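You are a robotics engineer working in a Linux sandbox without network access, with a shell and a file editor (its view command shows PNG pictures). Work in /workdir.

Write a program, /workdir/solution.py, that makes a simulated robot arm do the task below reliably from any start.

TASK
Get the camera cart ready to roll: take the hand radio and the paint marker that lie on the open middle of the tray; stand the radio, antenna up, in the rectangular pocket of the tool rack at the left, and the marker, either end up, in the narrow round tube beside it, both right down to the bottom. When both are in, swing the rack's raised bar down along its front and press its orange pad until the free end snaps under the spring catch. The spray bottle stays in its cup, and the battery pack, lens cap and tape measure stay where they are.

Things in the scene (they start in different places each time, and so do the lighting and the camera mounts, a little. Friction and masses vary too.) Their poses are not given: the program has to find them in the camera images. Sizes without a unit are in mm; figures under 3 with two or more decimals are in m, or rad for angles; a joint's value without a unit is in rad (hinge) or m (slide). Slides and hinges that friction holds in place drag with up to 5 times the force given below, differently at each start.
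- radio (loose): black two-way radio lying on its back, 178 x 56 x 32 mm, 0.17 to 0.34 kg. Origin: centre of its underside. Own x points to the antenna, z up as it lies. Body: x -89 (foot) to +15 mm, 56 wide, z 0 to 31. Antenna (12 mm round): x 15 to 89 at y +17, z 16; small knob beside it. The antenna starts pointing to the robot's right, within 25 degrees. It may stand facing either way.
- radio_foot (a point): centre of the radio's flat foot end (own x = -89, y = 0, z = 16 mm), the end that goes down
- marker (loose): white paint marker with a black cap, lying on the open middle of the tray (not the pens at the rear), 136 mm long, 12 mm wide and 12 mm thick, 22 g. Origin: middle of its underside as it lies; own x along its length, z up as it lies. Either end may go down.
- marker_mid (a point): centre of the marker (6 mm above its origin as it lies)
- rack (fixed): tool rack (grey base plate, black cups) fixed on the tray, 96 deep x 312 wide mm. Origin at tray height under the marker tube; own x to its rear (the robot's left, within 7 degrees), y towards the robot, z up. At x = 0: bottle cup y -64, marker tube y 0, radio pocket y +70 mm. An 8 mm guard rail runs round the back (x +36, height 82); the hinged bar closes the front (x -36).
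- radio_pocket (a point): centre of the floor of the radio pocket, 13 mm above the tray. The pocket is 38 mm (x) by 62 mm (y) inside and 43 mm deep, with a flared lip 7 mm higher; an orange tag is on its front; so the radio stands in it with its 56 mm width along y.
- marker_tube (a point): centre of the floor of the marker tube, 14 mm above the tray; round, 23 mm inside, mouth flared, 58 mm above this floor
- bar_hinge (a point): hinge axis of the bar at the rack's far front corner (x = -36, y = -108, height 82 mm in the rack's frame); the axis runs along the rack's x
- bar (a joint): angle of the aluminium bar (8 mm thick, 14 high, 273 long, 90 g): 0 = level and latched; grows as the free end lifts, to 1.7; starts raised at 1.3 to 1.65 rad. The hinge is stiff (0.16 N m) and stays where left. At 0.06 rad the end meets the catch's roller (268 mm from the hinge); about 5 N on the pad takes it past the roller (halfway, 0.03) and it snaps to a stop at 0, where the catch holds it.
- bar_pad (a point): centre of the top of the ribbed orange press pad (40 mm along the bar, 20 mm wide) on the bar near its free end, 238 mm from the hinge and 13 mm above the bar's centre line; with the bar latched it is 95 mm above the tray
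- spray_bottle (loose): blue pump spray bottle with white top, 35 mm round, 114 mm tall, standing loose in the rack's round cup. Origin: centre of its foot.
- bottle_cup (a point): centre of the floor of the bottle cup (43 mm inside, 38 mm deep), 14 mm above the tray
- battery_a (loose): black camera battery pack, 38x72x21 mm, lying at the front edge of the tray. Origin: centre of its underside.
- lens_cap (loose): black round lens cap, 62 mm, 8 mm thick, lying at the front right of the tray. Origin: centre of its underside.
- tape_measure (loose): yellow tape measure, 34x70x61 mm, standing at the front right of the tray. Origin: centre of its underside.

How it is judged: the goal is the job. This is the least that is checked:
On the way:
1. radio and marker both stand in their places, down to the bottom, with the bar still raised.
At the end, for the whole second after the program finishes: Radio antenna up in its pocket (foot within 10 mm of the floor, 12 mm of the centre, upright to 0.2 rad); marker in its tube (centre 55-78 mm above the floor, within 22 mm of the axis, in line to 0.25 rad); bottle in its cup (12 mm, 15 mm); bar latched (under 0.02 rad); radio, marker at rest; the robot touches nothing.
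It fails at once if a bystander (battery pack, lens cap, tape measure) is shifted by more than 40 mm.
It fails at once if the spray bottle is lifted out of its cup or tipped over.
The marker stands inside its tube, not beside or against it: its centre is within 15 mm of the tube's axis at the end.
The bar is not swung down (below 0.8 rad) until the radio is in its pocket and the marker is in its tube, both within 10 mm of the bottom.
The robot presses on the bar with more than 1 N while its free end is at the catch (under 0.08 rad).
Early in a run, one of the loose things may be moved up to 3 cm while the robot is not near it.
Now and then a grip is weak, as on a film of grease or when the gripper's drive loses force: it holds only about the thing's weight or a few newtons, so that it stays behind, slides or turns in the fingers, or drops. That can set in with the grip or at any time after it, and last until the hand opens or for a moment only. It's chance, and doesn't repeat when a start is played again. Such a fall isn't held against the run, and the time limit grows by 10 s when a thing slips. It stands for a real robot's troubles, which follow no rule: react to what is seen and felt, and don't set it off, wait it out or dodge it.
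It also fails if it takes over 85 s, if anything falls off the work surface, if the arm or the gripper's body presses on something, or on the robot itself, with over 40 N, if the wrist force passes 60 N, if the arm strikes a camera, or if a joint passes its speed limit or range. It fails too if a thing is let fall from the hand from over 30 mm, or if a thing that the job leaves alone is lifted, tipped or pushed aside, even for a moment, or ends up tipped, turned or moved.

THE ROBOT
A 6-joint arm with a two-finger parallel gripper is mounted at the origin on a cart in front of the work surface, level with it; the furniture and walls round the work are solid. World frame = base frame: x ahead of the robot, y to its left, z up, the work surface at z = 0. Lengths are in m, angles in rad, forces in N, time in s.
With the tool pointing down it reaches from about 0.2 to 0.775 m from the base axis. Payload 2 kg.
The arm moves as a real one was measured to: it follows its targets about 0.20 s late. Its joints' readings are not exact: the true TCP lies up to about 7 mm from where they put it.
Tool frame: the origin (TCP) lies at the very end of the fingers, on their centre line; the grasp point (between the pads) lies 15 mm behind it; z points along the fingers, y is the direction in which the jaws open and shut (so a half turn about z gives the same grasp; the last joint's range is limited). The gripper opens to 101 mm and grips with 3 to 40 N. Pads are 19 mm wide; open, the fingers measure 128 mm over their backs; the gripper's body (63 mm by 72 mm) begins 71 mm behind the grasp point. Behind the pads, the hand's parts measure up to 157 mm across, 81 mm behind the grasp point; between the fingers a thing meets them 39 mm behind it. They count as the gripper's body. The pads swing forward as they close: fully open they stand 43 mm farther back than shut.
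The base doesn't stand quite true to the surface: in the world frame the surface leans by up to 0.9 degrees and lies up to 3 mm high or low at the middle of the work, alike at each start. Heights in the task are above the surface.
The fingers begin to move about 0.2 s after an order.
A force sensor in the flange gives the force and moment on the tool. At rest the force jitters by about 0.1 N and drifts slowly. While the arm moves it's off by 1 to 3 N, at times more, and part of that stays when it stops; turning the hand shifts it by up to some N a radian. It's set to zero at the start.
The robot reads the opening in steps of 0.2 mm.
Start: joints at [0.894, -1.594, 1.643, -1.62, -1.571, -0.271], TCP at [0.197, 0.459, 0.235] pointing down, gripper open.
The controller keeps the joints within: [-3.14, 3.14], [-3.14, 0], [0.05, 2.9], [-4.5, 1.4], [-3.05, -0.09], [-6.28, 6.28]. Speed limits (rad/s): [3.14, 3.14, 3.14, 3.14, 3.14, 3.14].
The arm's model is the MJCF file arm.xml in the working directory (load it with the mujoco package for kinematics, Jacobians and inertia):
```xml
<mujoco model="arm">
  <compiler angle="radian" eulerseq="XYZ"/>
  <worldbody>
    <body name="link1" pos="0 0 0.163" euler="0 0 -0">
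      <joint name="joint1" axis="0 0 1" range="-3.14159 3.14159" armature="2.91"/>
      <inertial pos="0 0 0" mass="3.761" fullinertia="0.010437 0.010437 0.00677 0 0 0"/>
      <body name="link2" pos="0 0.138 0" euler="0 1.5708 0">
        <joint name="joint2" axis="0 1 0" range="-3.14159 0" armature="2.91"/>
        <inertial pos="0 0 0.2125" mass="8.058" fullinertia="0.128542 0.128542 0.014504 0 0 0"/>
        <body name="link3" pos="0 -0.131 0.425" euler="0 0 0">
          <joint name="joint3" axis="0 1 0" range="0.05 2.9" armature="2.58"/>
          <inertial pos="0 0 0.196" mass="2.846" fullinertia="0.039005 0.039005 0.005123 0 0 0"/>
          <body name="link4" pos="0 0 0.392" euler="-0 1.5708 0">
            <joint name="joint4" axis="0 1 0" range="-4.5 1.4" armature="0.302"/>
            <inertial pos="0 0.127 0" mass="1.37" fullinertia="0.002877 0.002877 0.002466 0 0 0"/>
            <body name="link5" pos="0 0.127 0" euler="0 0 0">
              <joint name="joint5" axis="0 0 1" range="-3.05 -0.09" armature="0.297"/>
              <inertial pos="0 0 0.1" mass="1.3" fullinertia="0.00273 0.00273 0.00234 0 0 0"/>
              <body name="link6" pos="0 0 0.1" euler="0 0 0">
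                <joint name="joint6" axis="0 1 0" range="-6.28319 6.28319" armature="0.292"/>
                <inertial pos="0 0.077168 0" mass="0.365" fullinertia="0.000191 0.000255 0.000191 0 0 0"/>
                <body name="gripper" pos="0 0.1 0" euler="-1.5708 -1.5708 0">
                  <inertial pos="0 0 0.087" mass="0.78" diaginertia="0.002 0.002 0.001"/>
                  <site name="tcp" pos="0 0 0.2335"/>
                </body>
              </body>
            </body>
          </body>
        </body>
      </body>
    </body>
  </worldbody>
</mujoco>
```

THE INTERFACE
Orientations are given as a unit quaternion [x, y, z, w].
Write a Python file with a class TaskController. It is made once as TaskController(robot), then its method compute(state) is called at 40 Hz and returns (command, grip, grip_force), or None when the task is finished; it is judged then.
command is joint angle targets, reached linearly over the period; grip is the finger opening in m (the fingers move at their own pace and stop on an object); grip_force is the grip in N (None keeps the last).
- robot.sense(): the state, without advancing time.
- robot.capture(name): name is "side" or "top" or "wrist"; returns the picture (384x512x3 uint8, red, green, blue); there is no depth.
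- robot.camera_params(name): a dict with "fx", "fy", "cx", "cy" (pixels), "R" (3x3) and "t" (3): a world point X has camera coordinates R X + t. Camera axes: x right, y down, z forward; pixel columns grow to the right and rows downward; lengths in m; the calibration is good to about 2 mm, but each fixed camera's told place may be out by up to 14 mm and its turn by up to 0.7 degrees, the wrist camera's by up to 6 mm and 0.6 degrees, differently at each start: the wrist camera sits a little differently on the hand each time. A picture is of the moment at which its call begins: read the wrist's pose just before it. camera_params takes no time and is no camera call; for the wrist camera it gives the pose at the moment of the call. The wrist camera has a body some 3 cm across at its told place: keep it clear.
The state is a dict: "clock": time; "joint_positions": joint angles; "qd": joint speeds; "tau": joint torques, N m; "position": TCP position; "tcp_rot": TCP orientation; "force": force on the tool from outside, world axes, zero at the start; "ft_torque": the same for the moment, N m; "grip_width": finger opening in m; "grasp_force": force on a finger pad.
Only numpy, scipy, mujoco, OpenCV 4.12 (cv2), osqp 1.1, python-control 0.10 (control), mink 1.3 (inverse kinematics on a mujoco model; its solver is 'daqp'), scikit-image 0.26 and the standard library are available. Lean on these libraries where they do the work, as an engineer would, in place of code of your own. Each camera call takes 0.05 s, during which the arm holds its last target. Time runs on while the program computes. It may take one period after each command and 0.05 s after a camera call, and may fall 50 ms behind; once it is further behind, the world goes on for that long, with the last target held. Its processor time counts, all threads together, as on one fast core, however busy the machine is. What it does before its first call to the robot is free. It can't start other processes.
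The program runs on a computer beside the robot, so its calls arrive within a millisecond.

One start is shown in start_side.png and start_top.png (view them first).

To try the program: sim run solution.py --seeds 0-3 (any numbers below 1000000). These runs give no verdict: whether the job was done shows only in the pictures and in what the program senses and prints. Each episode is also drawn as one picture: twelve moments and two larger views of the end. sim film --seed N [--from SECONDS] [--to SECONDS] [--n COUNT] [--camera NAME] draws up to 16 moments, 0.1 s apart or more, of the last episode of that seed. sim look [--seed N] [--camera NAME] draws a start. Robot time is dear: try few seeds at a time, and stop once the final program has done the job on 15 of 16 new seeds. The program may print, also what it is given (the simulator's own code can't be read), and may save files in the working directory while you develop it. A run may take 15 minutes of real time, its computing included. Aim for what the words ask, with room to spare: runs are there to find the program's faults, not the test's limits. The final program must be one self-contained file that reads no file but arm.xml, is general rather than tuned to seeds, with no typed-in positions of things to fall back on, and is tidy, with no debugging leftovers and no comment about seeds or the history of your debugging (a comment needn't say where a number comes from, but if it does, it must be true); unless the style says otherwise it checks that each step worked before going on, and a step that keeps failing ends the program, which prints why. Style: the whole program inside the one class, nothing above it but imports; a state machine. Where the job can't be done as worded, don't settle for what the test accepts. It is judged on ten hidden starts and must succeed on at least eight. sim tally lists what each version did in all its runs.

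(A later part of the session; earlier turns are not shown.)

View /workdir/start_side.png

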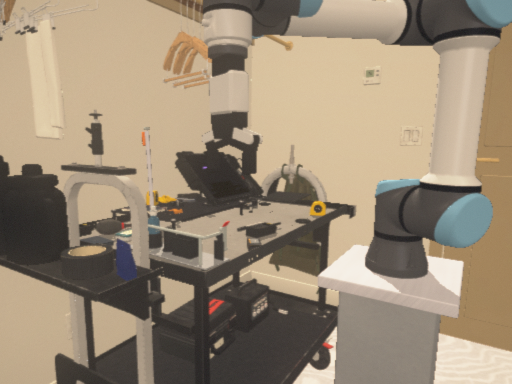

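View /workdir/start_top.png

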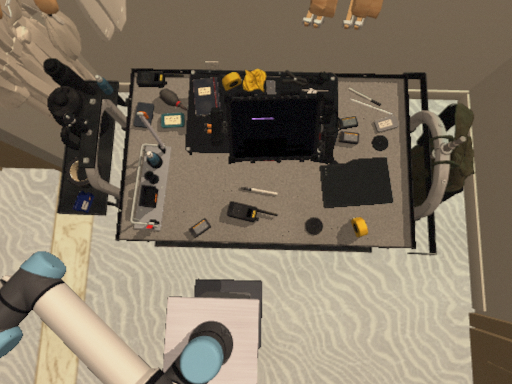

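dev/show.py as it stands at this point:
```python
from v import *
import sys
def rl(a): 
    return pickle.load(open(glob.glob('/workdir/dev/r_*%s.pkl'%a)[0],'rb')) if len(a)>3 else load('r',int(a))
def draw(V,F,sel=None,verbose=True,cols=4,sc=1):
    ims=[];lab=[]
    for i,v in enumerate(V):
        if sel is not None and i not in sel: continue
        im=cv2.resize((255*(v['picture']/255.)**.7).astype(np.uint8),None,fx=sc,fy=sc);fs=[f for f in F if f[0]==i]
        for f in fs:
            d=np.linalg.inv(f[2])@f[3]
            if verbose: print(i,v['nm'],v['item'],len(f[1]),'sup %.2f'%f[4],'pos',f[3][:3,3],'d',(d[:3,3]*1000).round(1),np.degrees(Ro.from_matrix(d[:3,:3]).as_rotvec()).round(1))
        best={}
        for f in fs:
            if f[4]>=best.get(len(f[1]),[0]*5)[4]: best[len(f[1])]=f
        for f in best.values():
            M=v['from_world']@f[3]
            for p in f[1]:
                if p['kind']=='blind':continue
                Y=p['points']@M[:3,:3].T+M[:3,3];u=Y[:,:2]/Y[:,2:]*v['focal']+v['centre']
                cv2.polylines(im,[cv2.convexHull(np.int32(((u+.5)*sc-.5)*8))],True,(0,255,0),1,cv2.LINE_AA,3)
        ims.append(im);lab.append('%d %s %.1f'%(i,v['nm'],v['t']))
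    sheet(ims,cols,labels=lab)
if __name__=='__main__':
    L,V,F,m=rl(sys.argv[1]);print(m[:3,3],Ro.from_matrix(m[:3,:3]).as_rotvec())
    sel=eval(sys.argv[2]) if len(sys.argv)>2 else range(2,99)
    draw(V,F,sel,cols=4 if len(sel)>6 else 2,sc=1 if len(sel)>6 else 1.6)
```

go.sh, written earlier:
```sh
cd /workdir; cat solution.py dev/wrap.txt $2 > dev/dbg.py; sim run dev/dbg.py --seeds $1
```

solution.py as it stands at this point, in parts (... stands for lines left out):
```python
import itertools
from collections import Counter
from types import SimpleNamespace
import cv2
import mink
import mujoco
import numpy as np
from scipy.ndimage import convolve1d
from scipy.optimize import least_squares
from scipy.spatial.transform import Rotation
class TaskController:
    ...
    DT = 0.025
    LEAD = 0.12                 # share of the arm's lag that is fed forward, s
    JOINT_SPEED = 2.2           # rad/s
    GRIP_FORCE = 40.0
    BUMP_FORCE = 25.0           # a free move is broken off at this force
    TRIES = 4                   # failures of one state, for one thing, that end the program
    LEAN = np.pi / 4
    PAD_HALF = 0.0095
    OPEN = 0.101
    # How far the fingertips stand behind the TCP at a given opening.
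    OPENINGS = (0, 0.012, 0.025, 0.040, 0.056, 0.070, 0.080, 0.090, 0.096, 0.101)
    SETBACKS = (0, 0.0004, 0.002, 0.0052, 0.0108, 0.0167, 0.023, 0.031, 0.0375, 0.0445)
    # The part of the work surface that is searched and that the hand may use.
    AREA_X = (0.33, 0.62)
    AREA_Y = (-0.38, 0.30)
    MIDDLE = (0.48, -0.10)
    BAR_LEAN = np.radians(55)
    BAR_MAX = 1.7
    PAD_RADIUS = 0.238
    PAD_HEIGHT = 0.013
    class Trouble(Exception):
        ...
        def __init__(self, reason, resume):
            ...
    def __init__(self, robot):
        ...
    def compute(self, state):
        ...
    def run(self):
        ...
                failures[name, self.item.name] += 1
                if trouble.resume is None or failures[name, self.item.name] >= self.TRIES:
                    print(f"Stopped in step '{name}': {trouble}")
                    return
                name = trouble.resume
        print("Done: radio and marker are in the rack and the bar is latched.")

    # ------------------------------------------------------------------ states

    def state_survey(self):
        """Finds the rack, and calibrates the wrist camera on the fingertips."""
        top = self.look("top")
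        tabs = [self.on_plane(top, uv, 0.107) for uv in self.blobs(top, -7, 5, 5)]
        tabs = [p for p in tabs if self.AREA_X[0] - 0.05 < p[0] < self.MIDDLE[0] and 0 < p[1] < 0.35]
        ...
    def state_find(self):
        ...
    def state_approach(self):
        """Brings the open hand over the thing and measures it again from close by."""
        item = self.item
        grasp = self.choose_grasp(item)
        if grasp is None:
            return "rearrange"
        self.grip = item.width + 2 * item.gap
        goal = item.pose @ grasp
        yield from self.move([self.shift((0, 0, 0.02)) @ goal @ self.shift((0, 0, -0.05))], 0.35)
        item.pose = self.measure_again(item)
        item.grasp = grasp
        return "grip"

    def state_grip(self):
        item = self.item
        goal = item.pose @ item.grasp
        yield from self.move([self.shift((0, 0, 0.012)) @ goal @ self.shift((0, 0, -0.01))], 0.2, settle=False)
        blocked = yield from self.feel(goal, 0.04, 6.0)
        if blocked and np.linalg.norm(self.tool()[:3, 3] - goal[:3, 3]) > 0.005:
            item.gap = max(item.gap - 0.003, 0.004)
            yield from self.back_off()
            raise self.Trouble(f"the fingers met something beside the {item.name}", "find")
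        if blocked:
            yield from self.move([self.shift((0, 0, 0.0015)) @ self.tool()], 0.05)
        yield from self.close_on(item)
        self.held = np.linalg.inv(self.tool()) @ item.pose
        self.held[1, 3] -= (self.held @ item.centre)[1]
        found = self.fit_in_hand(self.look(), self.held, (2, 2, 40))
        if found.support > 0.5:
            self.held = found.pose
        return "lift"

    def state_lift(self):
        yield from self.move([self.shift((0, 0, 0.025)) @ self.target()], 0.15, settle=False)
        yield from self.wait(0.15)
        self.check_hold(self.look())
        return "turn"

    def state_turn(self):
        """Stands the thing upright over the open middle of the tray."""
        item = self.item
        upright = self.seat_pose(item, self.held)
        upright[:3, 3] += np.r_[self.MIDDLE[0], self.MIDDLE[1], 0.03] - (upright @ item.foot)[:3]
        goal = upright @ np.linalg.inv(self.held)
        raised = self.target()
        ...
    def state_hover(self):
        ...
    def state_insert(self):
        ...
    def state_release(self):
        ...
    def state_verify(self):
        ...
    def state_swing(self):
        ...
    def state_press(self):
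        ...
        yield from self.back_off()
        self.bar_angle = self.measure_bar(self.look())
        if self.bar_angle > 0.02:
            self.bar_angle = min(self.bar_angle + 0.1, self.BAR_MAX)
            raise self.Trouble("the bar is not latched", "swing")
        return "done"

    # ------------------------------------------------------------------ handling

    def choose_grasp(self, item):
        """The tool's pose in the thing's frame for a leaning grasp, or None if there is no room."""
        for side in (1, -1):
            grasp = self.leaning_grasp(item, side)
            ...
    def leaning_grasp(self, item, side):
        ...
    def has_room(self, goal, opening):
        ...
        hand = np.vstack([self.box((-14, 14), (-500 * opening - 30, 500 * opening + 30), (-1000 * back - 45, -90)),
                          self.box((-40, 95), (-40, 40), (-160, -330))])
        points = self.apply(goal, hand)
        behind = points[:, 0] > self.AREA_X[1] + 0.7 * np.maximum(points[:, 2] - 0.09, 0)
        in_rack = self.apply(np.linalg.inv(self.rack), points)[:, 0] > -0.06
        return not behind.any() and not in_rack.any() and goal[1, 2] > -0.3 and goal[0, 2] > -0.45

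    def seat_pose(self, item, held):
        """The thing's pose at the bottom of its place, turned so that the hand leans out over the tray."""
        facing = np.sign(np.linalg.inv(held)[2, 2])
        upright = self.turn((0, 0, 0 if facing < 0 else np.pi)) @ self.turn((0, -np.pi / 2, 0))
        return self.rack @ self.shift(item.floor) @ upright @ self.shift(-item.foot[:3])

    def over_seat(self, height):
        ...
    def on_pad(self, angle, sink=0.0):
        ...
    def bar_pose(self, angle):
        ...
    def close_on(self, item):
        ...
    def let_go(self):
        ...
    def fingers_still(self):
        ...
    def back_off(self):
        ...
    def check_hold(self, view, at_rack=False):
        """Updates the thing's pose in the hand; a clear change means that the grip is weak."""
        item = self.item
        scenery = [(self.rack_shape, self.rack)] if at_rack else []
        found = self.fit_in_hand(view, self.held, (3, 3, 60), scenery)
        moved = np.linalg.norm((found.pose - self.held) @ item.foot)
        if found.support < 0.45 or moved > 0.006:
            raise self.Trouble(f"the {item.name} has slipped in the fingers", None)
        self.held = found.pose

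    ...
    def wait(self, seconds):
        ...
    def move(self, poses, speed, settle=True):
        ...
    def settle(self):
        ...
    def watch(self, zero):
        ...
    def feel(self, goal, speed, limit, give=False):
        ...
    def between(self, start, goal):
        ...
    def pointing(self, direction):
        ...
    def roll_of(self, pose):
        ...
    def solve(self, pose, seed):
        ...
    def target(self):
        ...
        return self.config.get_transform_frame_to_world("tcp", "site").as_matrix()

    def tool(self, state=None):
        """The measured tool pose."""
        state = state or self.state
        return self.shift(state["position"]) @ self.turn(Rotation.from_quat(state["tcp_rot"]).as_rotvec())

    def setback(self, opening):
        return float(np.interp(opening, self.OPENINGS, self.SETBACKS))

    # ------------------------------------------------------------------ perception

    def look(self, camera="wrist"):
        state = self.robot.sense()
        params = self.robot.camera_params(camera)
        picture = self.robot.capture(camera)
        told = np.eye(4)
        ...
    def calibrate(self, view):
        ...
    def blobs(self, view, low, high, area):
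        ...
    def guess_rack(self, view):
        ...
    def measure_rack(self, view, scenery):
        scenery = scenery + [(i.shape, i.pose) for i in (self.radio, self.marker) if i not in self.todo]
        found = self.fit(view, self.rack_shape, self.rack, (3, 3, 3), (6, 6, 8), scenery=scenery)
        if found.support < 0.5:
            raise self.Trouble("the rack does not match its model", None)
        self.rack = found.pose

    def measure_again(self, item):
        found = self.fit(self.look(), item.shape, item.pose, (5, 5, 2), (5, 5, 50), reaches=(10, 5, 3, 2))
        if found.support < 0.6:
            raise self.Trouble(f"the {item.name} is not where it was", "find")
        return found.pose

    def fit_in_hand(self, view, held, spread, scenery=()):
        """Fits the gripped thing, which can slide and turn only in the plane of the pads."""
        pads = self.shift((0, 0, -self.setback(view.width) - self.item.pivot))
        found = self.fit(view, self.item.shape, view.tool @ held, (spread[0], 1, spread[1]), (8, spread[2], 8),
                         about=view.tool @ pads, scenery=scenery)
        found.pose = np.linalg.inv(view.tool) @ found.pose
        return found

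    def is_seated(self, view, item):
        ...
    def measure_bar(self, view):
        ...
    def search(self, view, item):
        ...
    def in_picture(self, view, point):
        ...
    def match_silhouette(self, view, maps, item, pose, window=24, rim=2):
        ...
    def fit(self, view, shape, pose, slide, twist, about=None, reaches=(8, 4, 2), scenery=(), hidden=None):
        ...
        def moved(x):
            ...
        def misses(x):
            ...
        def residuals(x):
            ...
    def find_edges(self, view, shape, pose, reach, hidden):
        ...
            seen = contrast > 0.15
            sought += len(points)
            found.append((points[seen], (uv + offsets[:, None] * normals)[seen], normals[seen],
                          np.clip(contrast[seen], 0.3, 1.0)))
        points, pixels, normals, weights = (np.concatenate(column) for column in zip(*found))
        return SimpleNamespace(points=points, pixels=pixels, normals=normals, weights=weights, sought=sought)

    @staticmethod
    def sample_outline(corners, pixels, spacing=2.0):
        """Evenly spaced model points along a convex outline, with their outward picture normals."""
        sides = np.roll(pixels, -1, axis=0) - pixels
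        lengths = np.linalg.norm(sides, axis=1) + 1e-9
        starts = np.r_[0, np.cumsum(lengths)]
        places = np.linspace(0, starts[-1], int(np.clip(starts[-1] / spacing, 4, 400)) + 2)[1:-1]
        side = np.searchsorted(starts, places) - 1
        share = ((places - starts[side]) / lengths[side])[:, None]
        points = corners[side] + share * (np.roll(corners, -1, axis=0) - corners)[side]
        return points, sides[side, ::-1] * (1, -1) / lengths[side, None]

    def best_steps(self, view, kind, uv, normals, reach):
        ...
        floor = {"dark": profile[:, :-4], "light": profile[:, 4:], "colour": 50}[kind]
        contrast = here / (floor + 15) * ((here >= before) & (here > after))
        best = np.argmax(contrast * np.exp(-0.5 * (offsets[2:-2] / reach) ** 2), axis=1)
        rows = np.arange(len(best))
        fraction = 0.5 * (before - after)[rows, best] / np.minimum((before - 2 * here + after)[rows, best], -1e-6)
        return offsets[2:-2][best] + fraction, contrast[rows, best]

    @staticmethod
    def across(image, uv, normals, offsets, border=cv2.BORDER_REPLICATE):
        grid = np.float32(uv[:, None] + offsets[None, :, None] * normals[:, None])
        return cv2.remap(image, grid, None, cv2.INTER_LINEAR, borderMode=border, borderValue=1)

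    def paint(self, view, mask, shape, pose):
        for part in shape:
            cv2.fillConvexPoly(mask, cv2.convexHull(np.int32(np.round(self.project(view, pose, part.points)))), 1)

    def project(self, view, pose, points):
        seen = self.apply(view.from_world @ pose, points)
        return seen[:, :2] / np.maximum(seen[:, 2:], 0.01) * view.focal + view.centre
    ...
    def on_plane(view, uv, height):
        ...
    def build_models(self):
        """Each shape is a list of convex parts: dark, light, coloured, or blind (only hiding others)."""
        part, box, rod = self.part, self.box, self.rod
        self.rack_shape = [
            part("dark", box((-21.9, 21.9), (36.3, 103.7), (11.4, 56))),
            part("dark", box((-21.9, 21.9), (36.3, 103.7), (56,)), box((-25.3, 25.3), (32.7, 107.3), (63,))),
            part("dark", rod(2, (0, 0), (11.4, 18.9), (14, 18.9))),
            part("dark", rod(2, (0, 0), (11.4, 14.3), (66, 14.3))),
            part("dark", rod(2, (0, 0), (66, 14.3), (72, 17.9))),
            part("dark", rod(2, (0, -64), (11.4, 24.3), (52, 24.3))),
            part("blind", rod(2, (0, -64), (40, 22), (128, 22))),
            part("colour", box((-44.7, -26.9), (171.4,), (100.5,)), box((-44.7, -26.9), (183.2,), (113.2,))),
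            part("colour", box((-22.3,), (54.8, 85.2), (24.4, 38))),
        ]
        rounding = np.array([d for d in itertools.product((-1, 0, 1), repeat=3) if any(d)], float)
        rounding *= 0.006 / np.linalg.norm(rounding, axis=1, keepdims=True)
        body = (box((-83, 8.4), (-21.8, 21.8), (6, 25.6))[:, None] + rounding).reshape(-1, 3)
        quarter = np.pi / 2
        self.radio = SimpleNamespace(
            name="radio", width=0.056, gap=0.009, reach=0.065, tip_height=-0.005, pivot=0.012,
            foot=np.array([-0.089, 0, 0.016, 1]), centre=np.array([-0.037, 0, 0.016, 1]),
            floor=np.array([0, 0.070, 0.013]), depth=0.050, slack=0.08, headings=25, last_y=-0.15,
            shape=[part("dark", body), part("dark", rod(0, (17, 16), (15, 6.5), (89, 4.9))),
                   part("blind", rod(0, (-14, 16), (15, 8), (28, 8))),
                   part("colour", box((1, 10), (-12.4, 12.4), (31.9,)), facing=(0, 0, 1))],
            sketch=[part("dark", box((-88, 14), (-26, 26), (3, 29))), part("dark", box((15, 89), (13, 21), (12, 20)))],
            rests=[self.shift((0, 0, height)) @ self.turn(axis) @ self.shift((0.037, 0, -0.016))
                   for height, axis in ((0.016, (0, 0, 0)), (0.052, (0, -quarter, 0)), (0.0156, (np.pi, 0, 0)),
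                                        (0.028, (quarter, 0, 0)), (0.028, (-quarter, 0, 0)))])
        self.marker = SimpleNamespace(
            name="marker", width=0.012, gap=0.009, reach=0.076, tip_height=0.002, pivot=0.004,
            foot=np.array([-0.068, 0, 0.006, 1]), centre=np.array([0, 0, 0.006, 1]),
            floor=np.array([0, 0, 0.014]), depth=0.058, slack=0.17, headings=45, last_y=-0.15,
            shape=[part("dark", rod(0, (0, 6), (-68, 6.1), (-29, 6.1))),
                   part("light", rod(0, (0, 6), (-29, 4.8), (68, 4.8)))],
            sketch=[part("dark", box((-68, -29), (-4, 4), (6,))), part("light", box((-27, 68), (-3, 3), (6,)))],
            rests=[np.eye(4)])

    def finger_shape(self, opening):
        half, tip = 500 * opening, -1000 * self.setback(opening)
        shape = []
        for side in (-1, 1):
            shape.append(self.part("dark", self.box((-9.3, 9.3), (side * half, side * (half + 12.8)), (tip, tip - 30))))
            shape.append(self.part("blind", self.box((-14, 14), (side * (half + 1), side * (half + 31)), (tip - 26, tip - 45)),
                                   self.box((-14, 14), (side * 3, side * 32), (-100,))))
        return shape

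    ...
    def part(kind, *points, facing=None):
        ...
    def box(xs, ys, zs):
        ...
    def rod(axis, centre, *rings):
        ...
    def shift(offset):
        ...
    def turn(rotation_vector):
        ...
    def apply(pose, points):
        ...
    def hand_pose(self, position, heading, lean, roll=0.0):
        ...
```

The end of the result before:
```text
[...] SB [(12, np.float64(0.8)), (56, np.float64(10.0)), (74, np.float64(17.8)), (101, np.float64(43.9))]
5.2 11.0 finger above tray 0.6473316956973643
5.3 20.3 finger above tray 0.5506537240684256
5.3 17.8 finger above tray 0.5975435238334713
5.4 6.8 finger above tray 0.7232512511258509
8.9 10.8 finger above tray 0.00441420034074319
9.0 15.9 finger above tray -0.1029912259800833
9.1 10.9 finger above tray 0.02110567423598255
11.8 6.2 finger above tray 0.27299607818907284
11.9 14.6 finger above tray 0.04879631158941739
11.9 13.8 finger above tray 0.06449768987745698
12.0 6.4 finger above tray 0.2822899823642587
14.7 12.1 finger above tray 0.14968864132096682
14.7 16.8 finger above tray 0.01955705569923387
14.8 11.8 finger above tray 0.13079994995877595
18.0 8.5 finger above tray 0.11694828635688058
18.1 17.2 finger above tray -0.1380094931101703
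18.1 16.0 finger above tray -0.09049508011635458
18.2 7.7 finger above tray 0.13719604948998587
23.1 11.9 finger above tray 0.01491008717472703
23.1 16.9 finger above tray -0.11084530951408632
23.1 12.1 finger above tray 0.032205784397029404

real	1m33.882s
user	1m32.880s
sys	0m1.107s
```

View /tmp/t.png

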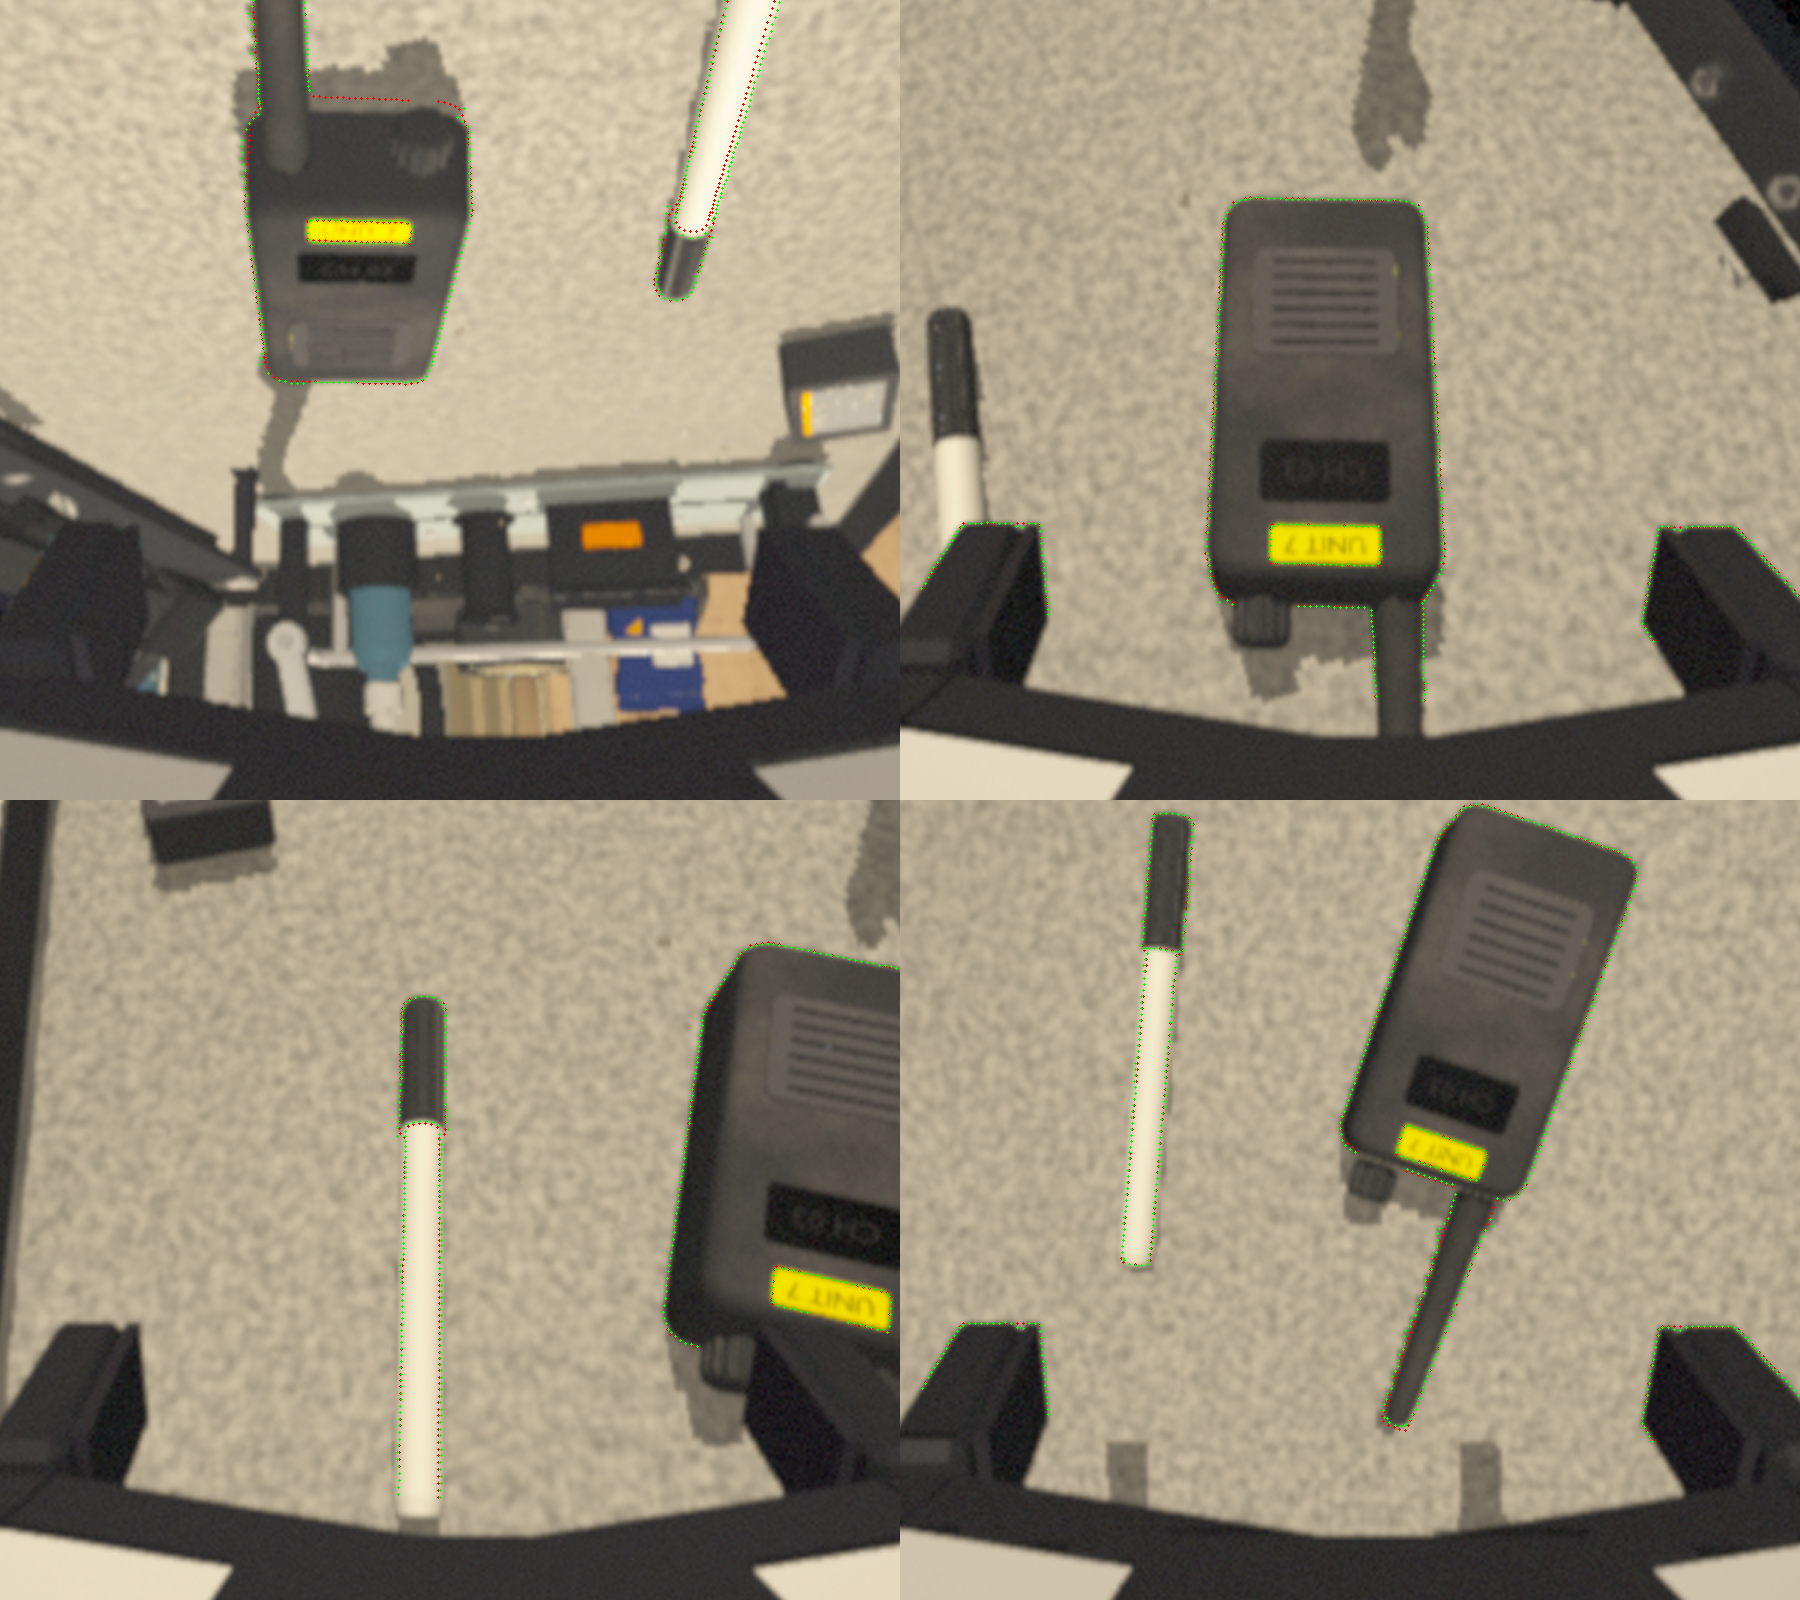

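```bash
cd /workdir; python - <<'E'
s=open('solution.py').read()
def rep(a,b,n=1):
    global s
    assert a in s,a
    s=s.replace(a,b)
def between(a,b,new):
    global s
    i=s.index(a);j=s.index(b,i);s=s[:i]+new+s[j:]
between("    # How far the fingertips stand","    # The part of the work","")
between("    def setback(","    # ---------------------------------------------------------------"+"--- perception",'''    @staticmethod
    def setback(opening):
        """How far the fingertips stand behind the TCP: they swing on links 55.8 mm long."""
        link, shut = 0.0558, 0.004
        return np.sqrt(link ** 2 - shut ** 2) - np.sqrt(link ** 2 - (shut + opening / 2) ** 2)

''')
rep("rounding *= 0.006 /","rounding *= 0.0067 /")
rep("box((-83, 8.4), (-21.8, 21.8), (6, 25.6))","box((-82.3, 7.1), (-20.4, 20.4), (6.2, 25.6))")
rep("(15, 6.5), (89, 4.9)","(15, 5.9), (89, 4.2)")
rep("box((1, 10), (-12.4, 12.4), (31.9,))","box((0.7, 9.5), (-12.5, 12.1), (31.6,))")
rep("(-29, 4.8), (68, 4.8)","(-29, 4.7), (67.2, 4.7)")
rep("half + 12.8","half + 12.7")
rep('width=0.056,','width=0.055,')
between("    def state_grip(","    def state_lift",'''    def state_grip(self):
        """Goes down round the thing, feeling for the tray if it is lying, and closes the fingers."""
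        item = self.item
        goal = item.pose @ item.grasp
        lying = abs(item.pose[2, 0]) < 0.5
        tray = (item.pose @ item.centre)[2] - item.centre[2]
        drop = self.lowest_fingertip(goal) - tray if lying else 0.0
        yield from self.move([self.shift((0, 0, 0.011 - drop)) @ goal], 0.15)
        touched = yield from self.feel(self.shift((0, 0, -drop - 0.007 * lying)) @ goal, 0.016, 3.5)
        error = self.lowest_fingertip(self.tool()) - tray
        if touched and (error > 0.007 or not lying):
            item.gap = max(item.gap - 0.003, 0.004)
            yield from self.back_off()
            raise self.Trouble(f"the fingers met something beside the {item.name}", "find")
        if touched:
            item.pose = self.shift((0, 0, error)) @ item.pose
        yield from self.move([item.pose @ item.grasp], 0.05)
        item.pose = self.measure_again(item, 0.3 if touched else 2)
        yield from self.move([item.pose @ item.grasp], 0.05)
        yield from self.close_on(item)
        self.held = np.linalg.inv(self.tool()) @ item.pose
        self.held[1, 3] -= (self.held @ item.centre)[1]
        self.first_seen = self.fit_in_hand(self.look(), self.held).pose
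        self.first_held = self.held
        return "lift"

''')
rep("item.pose = self.measure_again(item)\n","item.pose = self.measure_again(item, 1.5)\n")
rep("def measure_again(self, item):","def measure_again(self, item, height_error):")
rep("(5, 5, 2), (5, 5, 50), reaches=(10, 5, 3, 2))","(5, 5, height_error), (5, 5, 50),\n                         about=self.shift((item.pose @ item.centre)[:3]), reaches=(10, 5, 3, 2))")
rep("def fit_in_hand(self, view, held, spread, scenery=()):","def fit_in_hand(self, view, held, scenery=()):")
rep("(spread[0], 1, spread[1]), (8, spread[2], 8)","(2, 1, 2), (8, 40, 8)")
rep("self.fit_in_hand(view, self.held, (3, 3, 60), scenery)","self.fit_in_hand(view, self.first_seen, scenery)")
rep("(found.pose - self.held) @ item.foot)","(found.pose - self.first_seen) @ item.foot)")
rep("        self.held = found.pose\n\n    # ---","        self.held = found.pose @ np.linalg.inv(self.first_seen) @ self.first_held\n\n    # ---")
rep("    def seat_pose(",'''    def lowest_fingertip(self, tool):
        back = -1000 * self.setback(self.grip)
        corners = self.box((-1000 * self.PAD_HALF, 1000 * self.PAD_HALF), (0,), (back,))
        return self.apply(tool, corners)[:, 2].min()

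    def seat_pose(''')
open('solution.py','w').write(s)
E
cd dev; sh go.sh 2; python show.py -1
```

View /tmp/t.png

```text
seed 2: ran (41.6 s)
  peaks (forces smoothed over 0.04 s; joint_speed as a share of its limit): {'wrist_N': 27.16, 'joint_speed': 0.7}
  printed:
    Done: radio and marker are in the rack and the bar is latched.
    survey 0.0, find 2.0, approach 3.3, grip 4.4, lift 7.3, turn 8.0, hover 10.1, insert 12.0, release 14.6, verify 15.9, find 16.5, approach 18.9, grip 19.9, lift 22.8, turn 23.4, hover 25.7, insert 27.7, release 30.5, verify 31.6, swing 31.6, press 37.0
    /workdir/dev/r_1799218447971.pkl
seed 2 drawn, picture: /workdir/pics/film_6_2.png
1 run
[0.0003 0.0045 0.0016] [-0.0015  0.0015  0.0032]
2 survey radio 9 sup 0.99 pos [0.5642 0.2061 0.0009] d [-2.  -1.1  0.9] [-1.2  0.2 -1.4]
3 find radio 4 sup 0.98 pos [ 0.5375 -0.1379  0.0034] d [-2.1  5.2  3.4] [-0. -0.  7.]
4 approach radio 4 sup 1.00 pos [ 0.5372 -0.1388  0.0009] d [ 1.  -0.1 -2.5] [ 0.   0.1 -0. ]
5 grip radio 4 sup 0.99 pos [ 0.5365 -0.1388  0.0018] d [ 0.3 -0.7 -1. ] [-0.1 -0.2 -0.3]
6 grip radio 4 sup 1.00 pos [ 0.5369 -0.1378  0.0005] d [-1.2 -0.2 -1.3] [0.1 0.4 0. ]
7 lift radio 4 sup 1.00 pos [ 0.5367 -0.1377  0.025 ] d [-0.1  0.1 -0.3] [ 0.1 -0.1  0.1]
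8 turn radio 4 sup 0.94 pos [ 0.4798 -0.0811  0.1169] d [-0.8  0.3 -1.5] [0.1 0.8 0.1]
9 hover radio 9 sup 0.99 pos [0.5656 0.2072 0.0025] d [ 1.1 -1.3  1.6] [-0.1 -0.1 -0. ]
9 hover radio 4 sup 0.84 pos [0.4928 0.2303 0.1647] d [-0.1  0.1 -1. ] [ 0.1 -0.4  0. ]
10 verify radio 4 sup 0.81 pos [0.4971 0.2251 0.103 ] d [ 0.  -2.5  4.3] [-0.1 -3.8 -1.1]
11 find marker 2 sup 0.99 pos [ 0.4525 -0.1121 -0.0003] d [ 3.4 -1.1 -0.3] [-0.  -0.   0.3]
12 approach marker 2 sup 0.99 pos [ 0.4515 -0.1111 -0.0014] d [-0.9 -1.1 -1.1] [-0.  -0.1  0. ]
13 grip marker 2 sup 0.99 pos [ 0.4508 -0.1136  0.0015] d [ 2.5 -0.4 -0. ] [-0.  -0.1  0.1]
14 grip marker 2 sup 0.98 pos [ 0.4512 -0.1123  0.0017] d [-1.3  0.1  0.3] [ 0.  -1.8 -0. ]
15 lift marker 2 sup 0.98 pos [ 0.4512 -0.1122  0.027 ] d [-0.1  0.1  0.2] [ 0.  -0.6  0.1]
16 turn marker 2 sup 0.65 pos [ 0.4788 -0.0939  0.0964] d [-0.3  0.2 -0. ] [ 0.  -0.5  0.1]
17 hover marker 9 sup 0.98 pos [0.5657 0.2064 0.0014] d [-0.8 -0.2 -1.1] [-0.   0.1 -0. ]
17 hover marker 2 sup 0.73 pos [0.5624 0.2131 0.1554] d [-0.   0.4  0.5] [ 0.  -0.6  0.2]
18 verify marker 4 sup 0.81 pos [0.4968 0.223  0.1029] d [ 1.1 -2.3  5.9] [-0.5 -4.6 -1.4]
18 verify marker 2 sup 0.45 pos [0.5636 0.2116 0.0859] d [2.5 0.6 1.2] [ 0.  -0.9 -0.4]
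18 verify marker 2 sup 0.00 pos [0.5709 0.2121 0.083 ] d [0. 0. 0.] [-0. -0.  0.]
18 verify marker 2 sup 0.00 pos [0.5694 0.2169 0.0822] d [ 0. -0.  0.] [-0. -0.  0.]
18 verify marker 2 sup 0.41 pos [0.5636 0.2192 0.0823] d [0.5 1.4 0.2] [-0.1 -0.1  0.5]
18 verify marker 2 sup 0.00 pos [0.5602 0.2177 0.082 ] d [0. 0. 0.] [-0.  0. -0.]
18 verify marker 2 sup 0.00 pos [0.5578 0.2133 0.0827] d [ 0. -0.  0.] [ 0. -0.  0.]
18 verify marker 2 sup 0.00 pos [0.5592 0.2084 0.0834] d [0. 0. 0.] [-0.  0.  0.]
18 verify marker 2 sup 0.62 pos [0.5648 0.2024 0.0827] d [-0.5 -1.4  3.7] [-0.  -3.4 -0.6]
```

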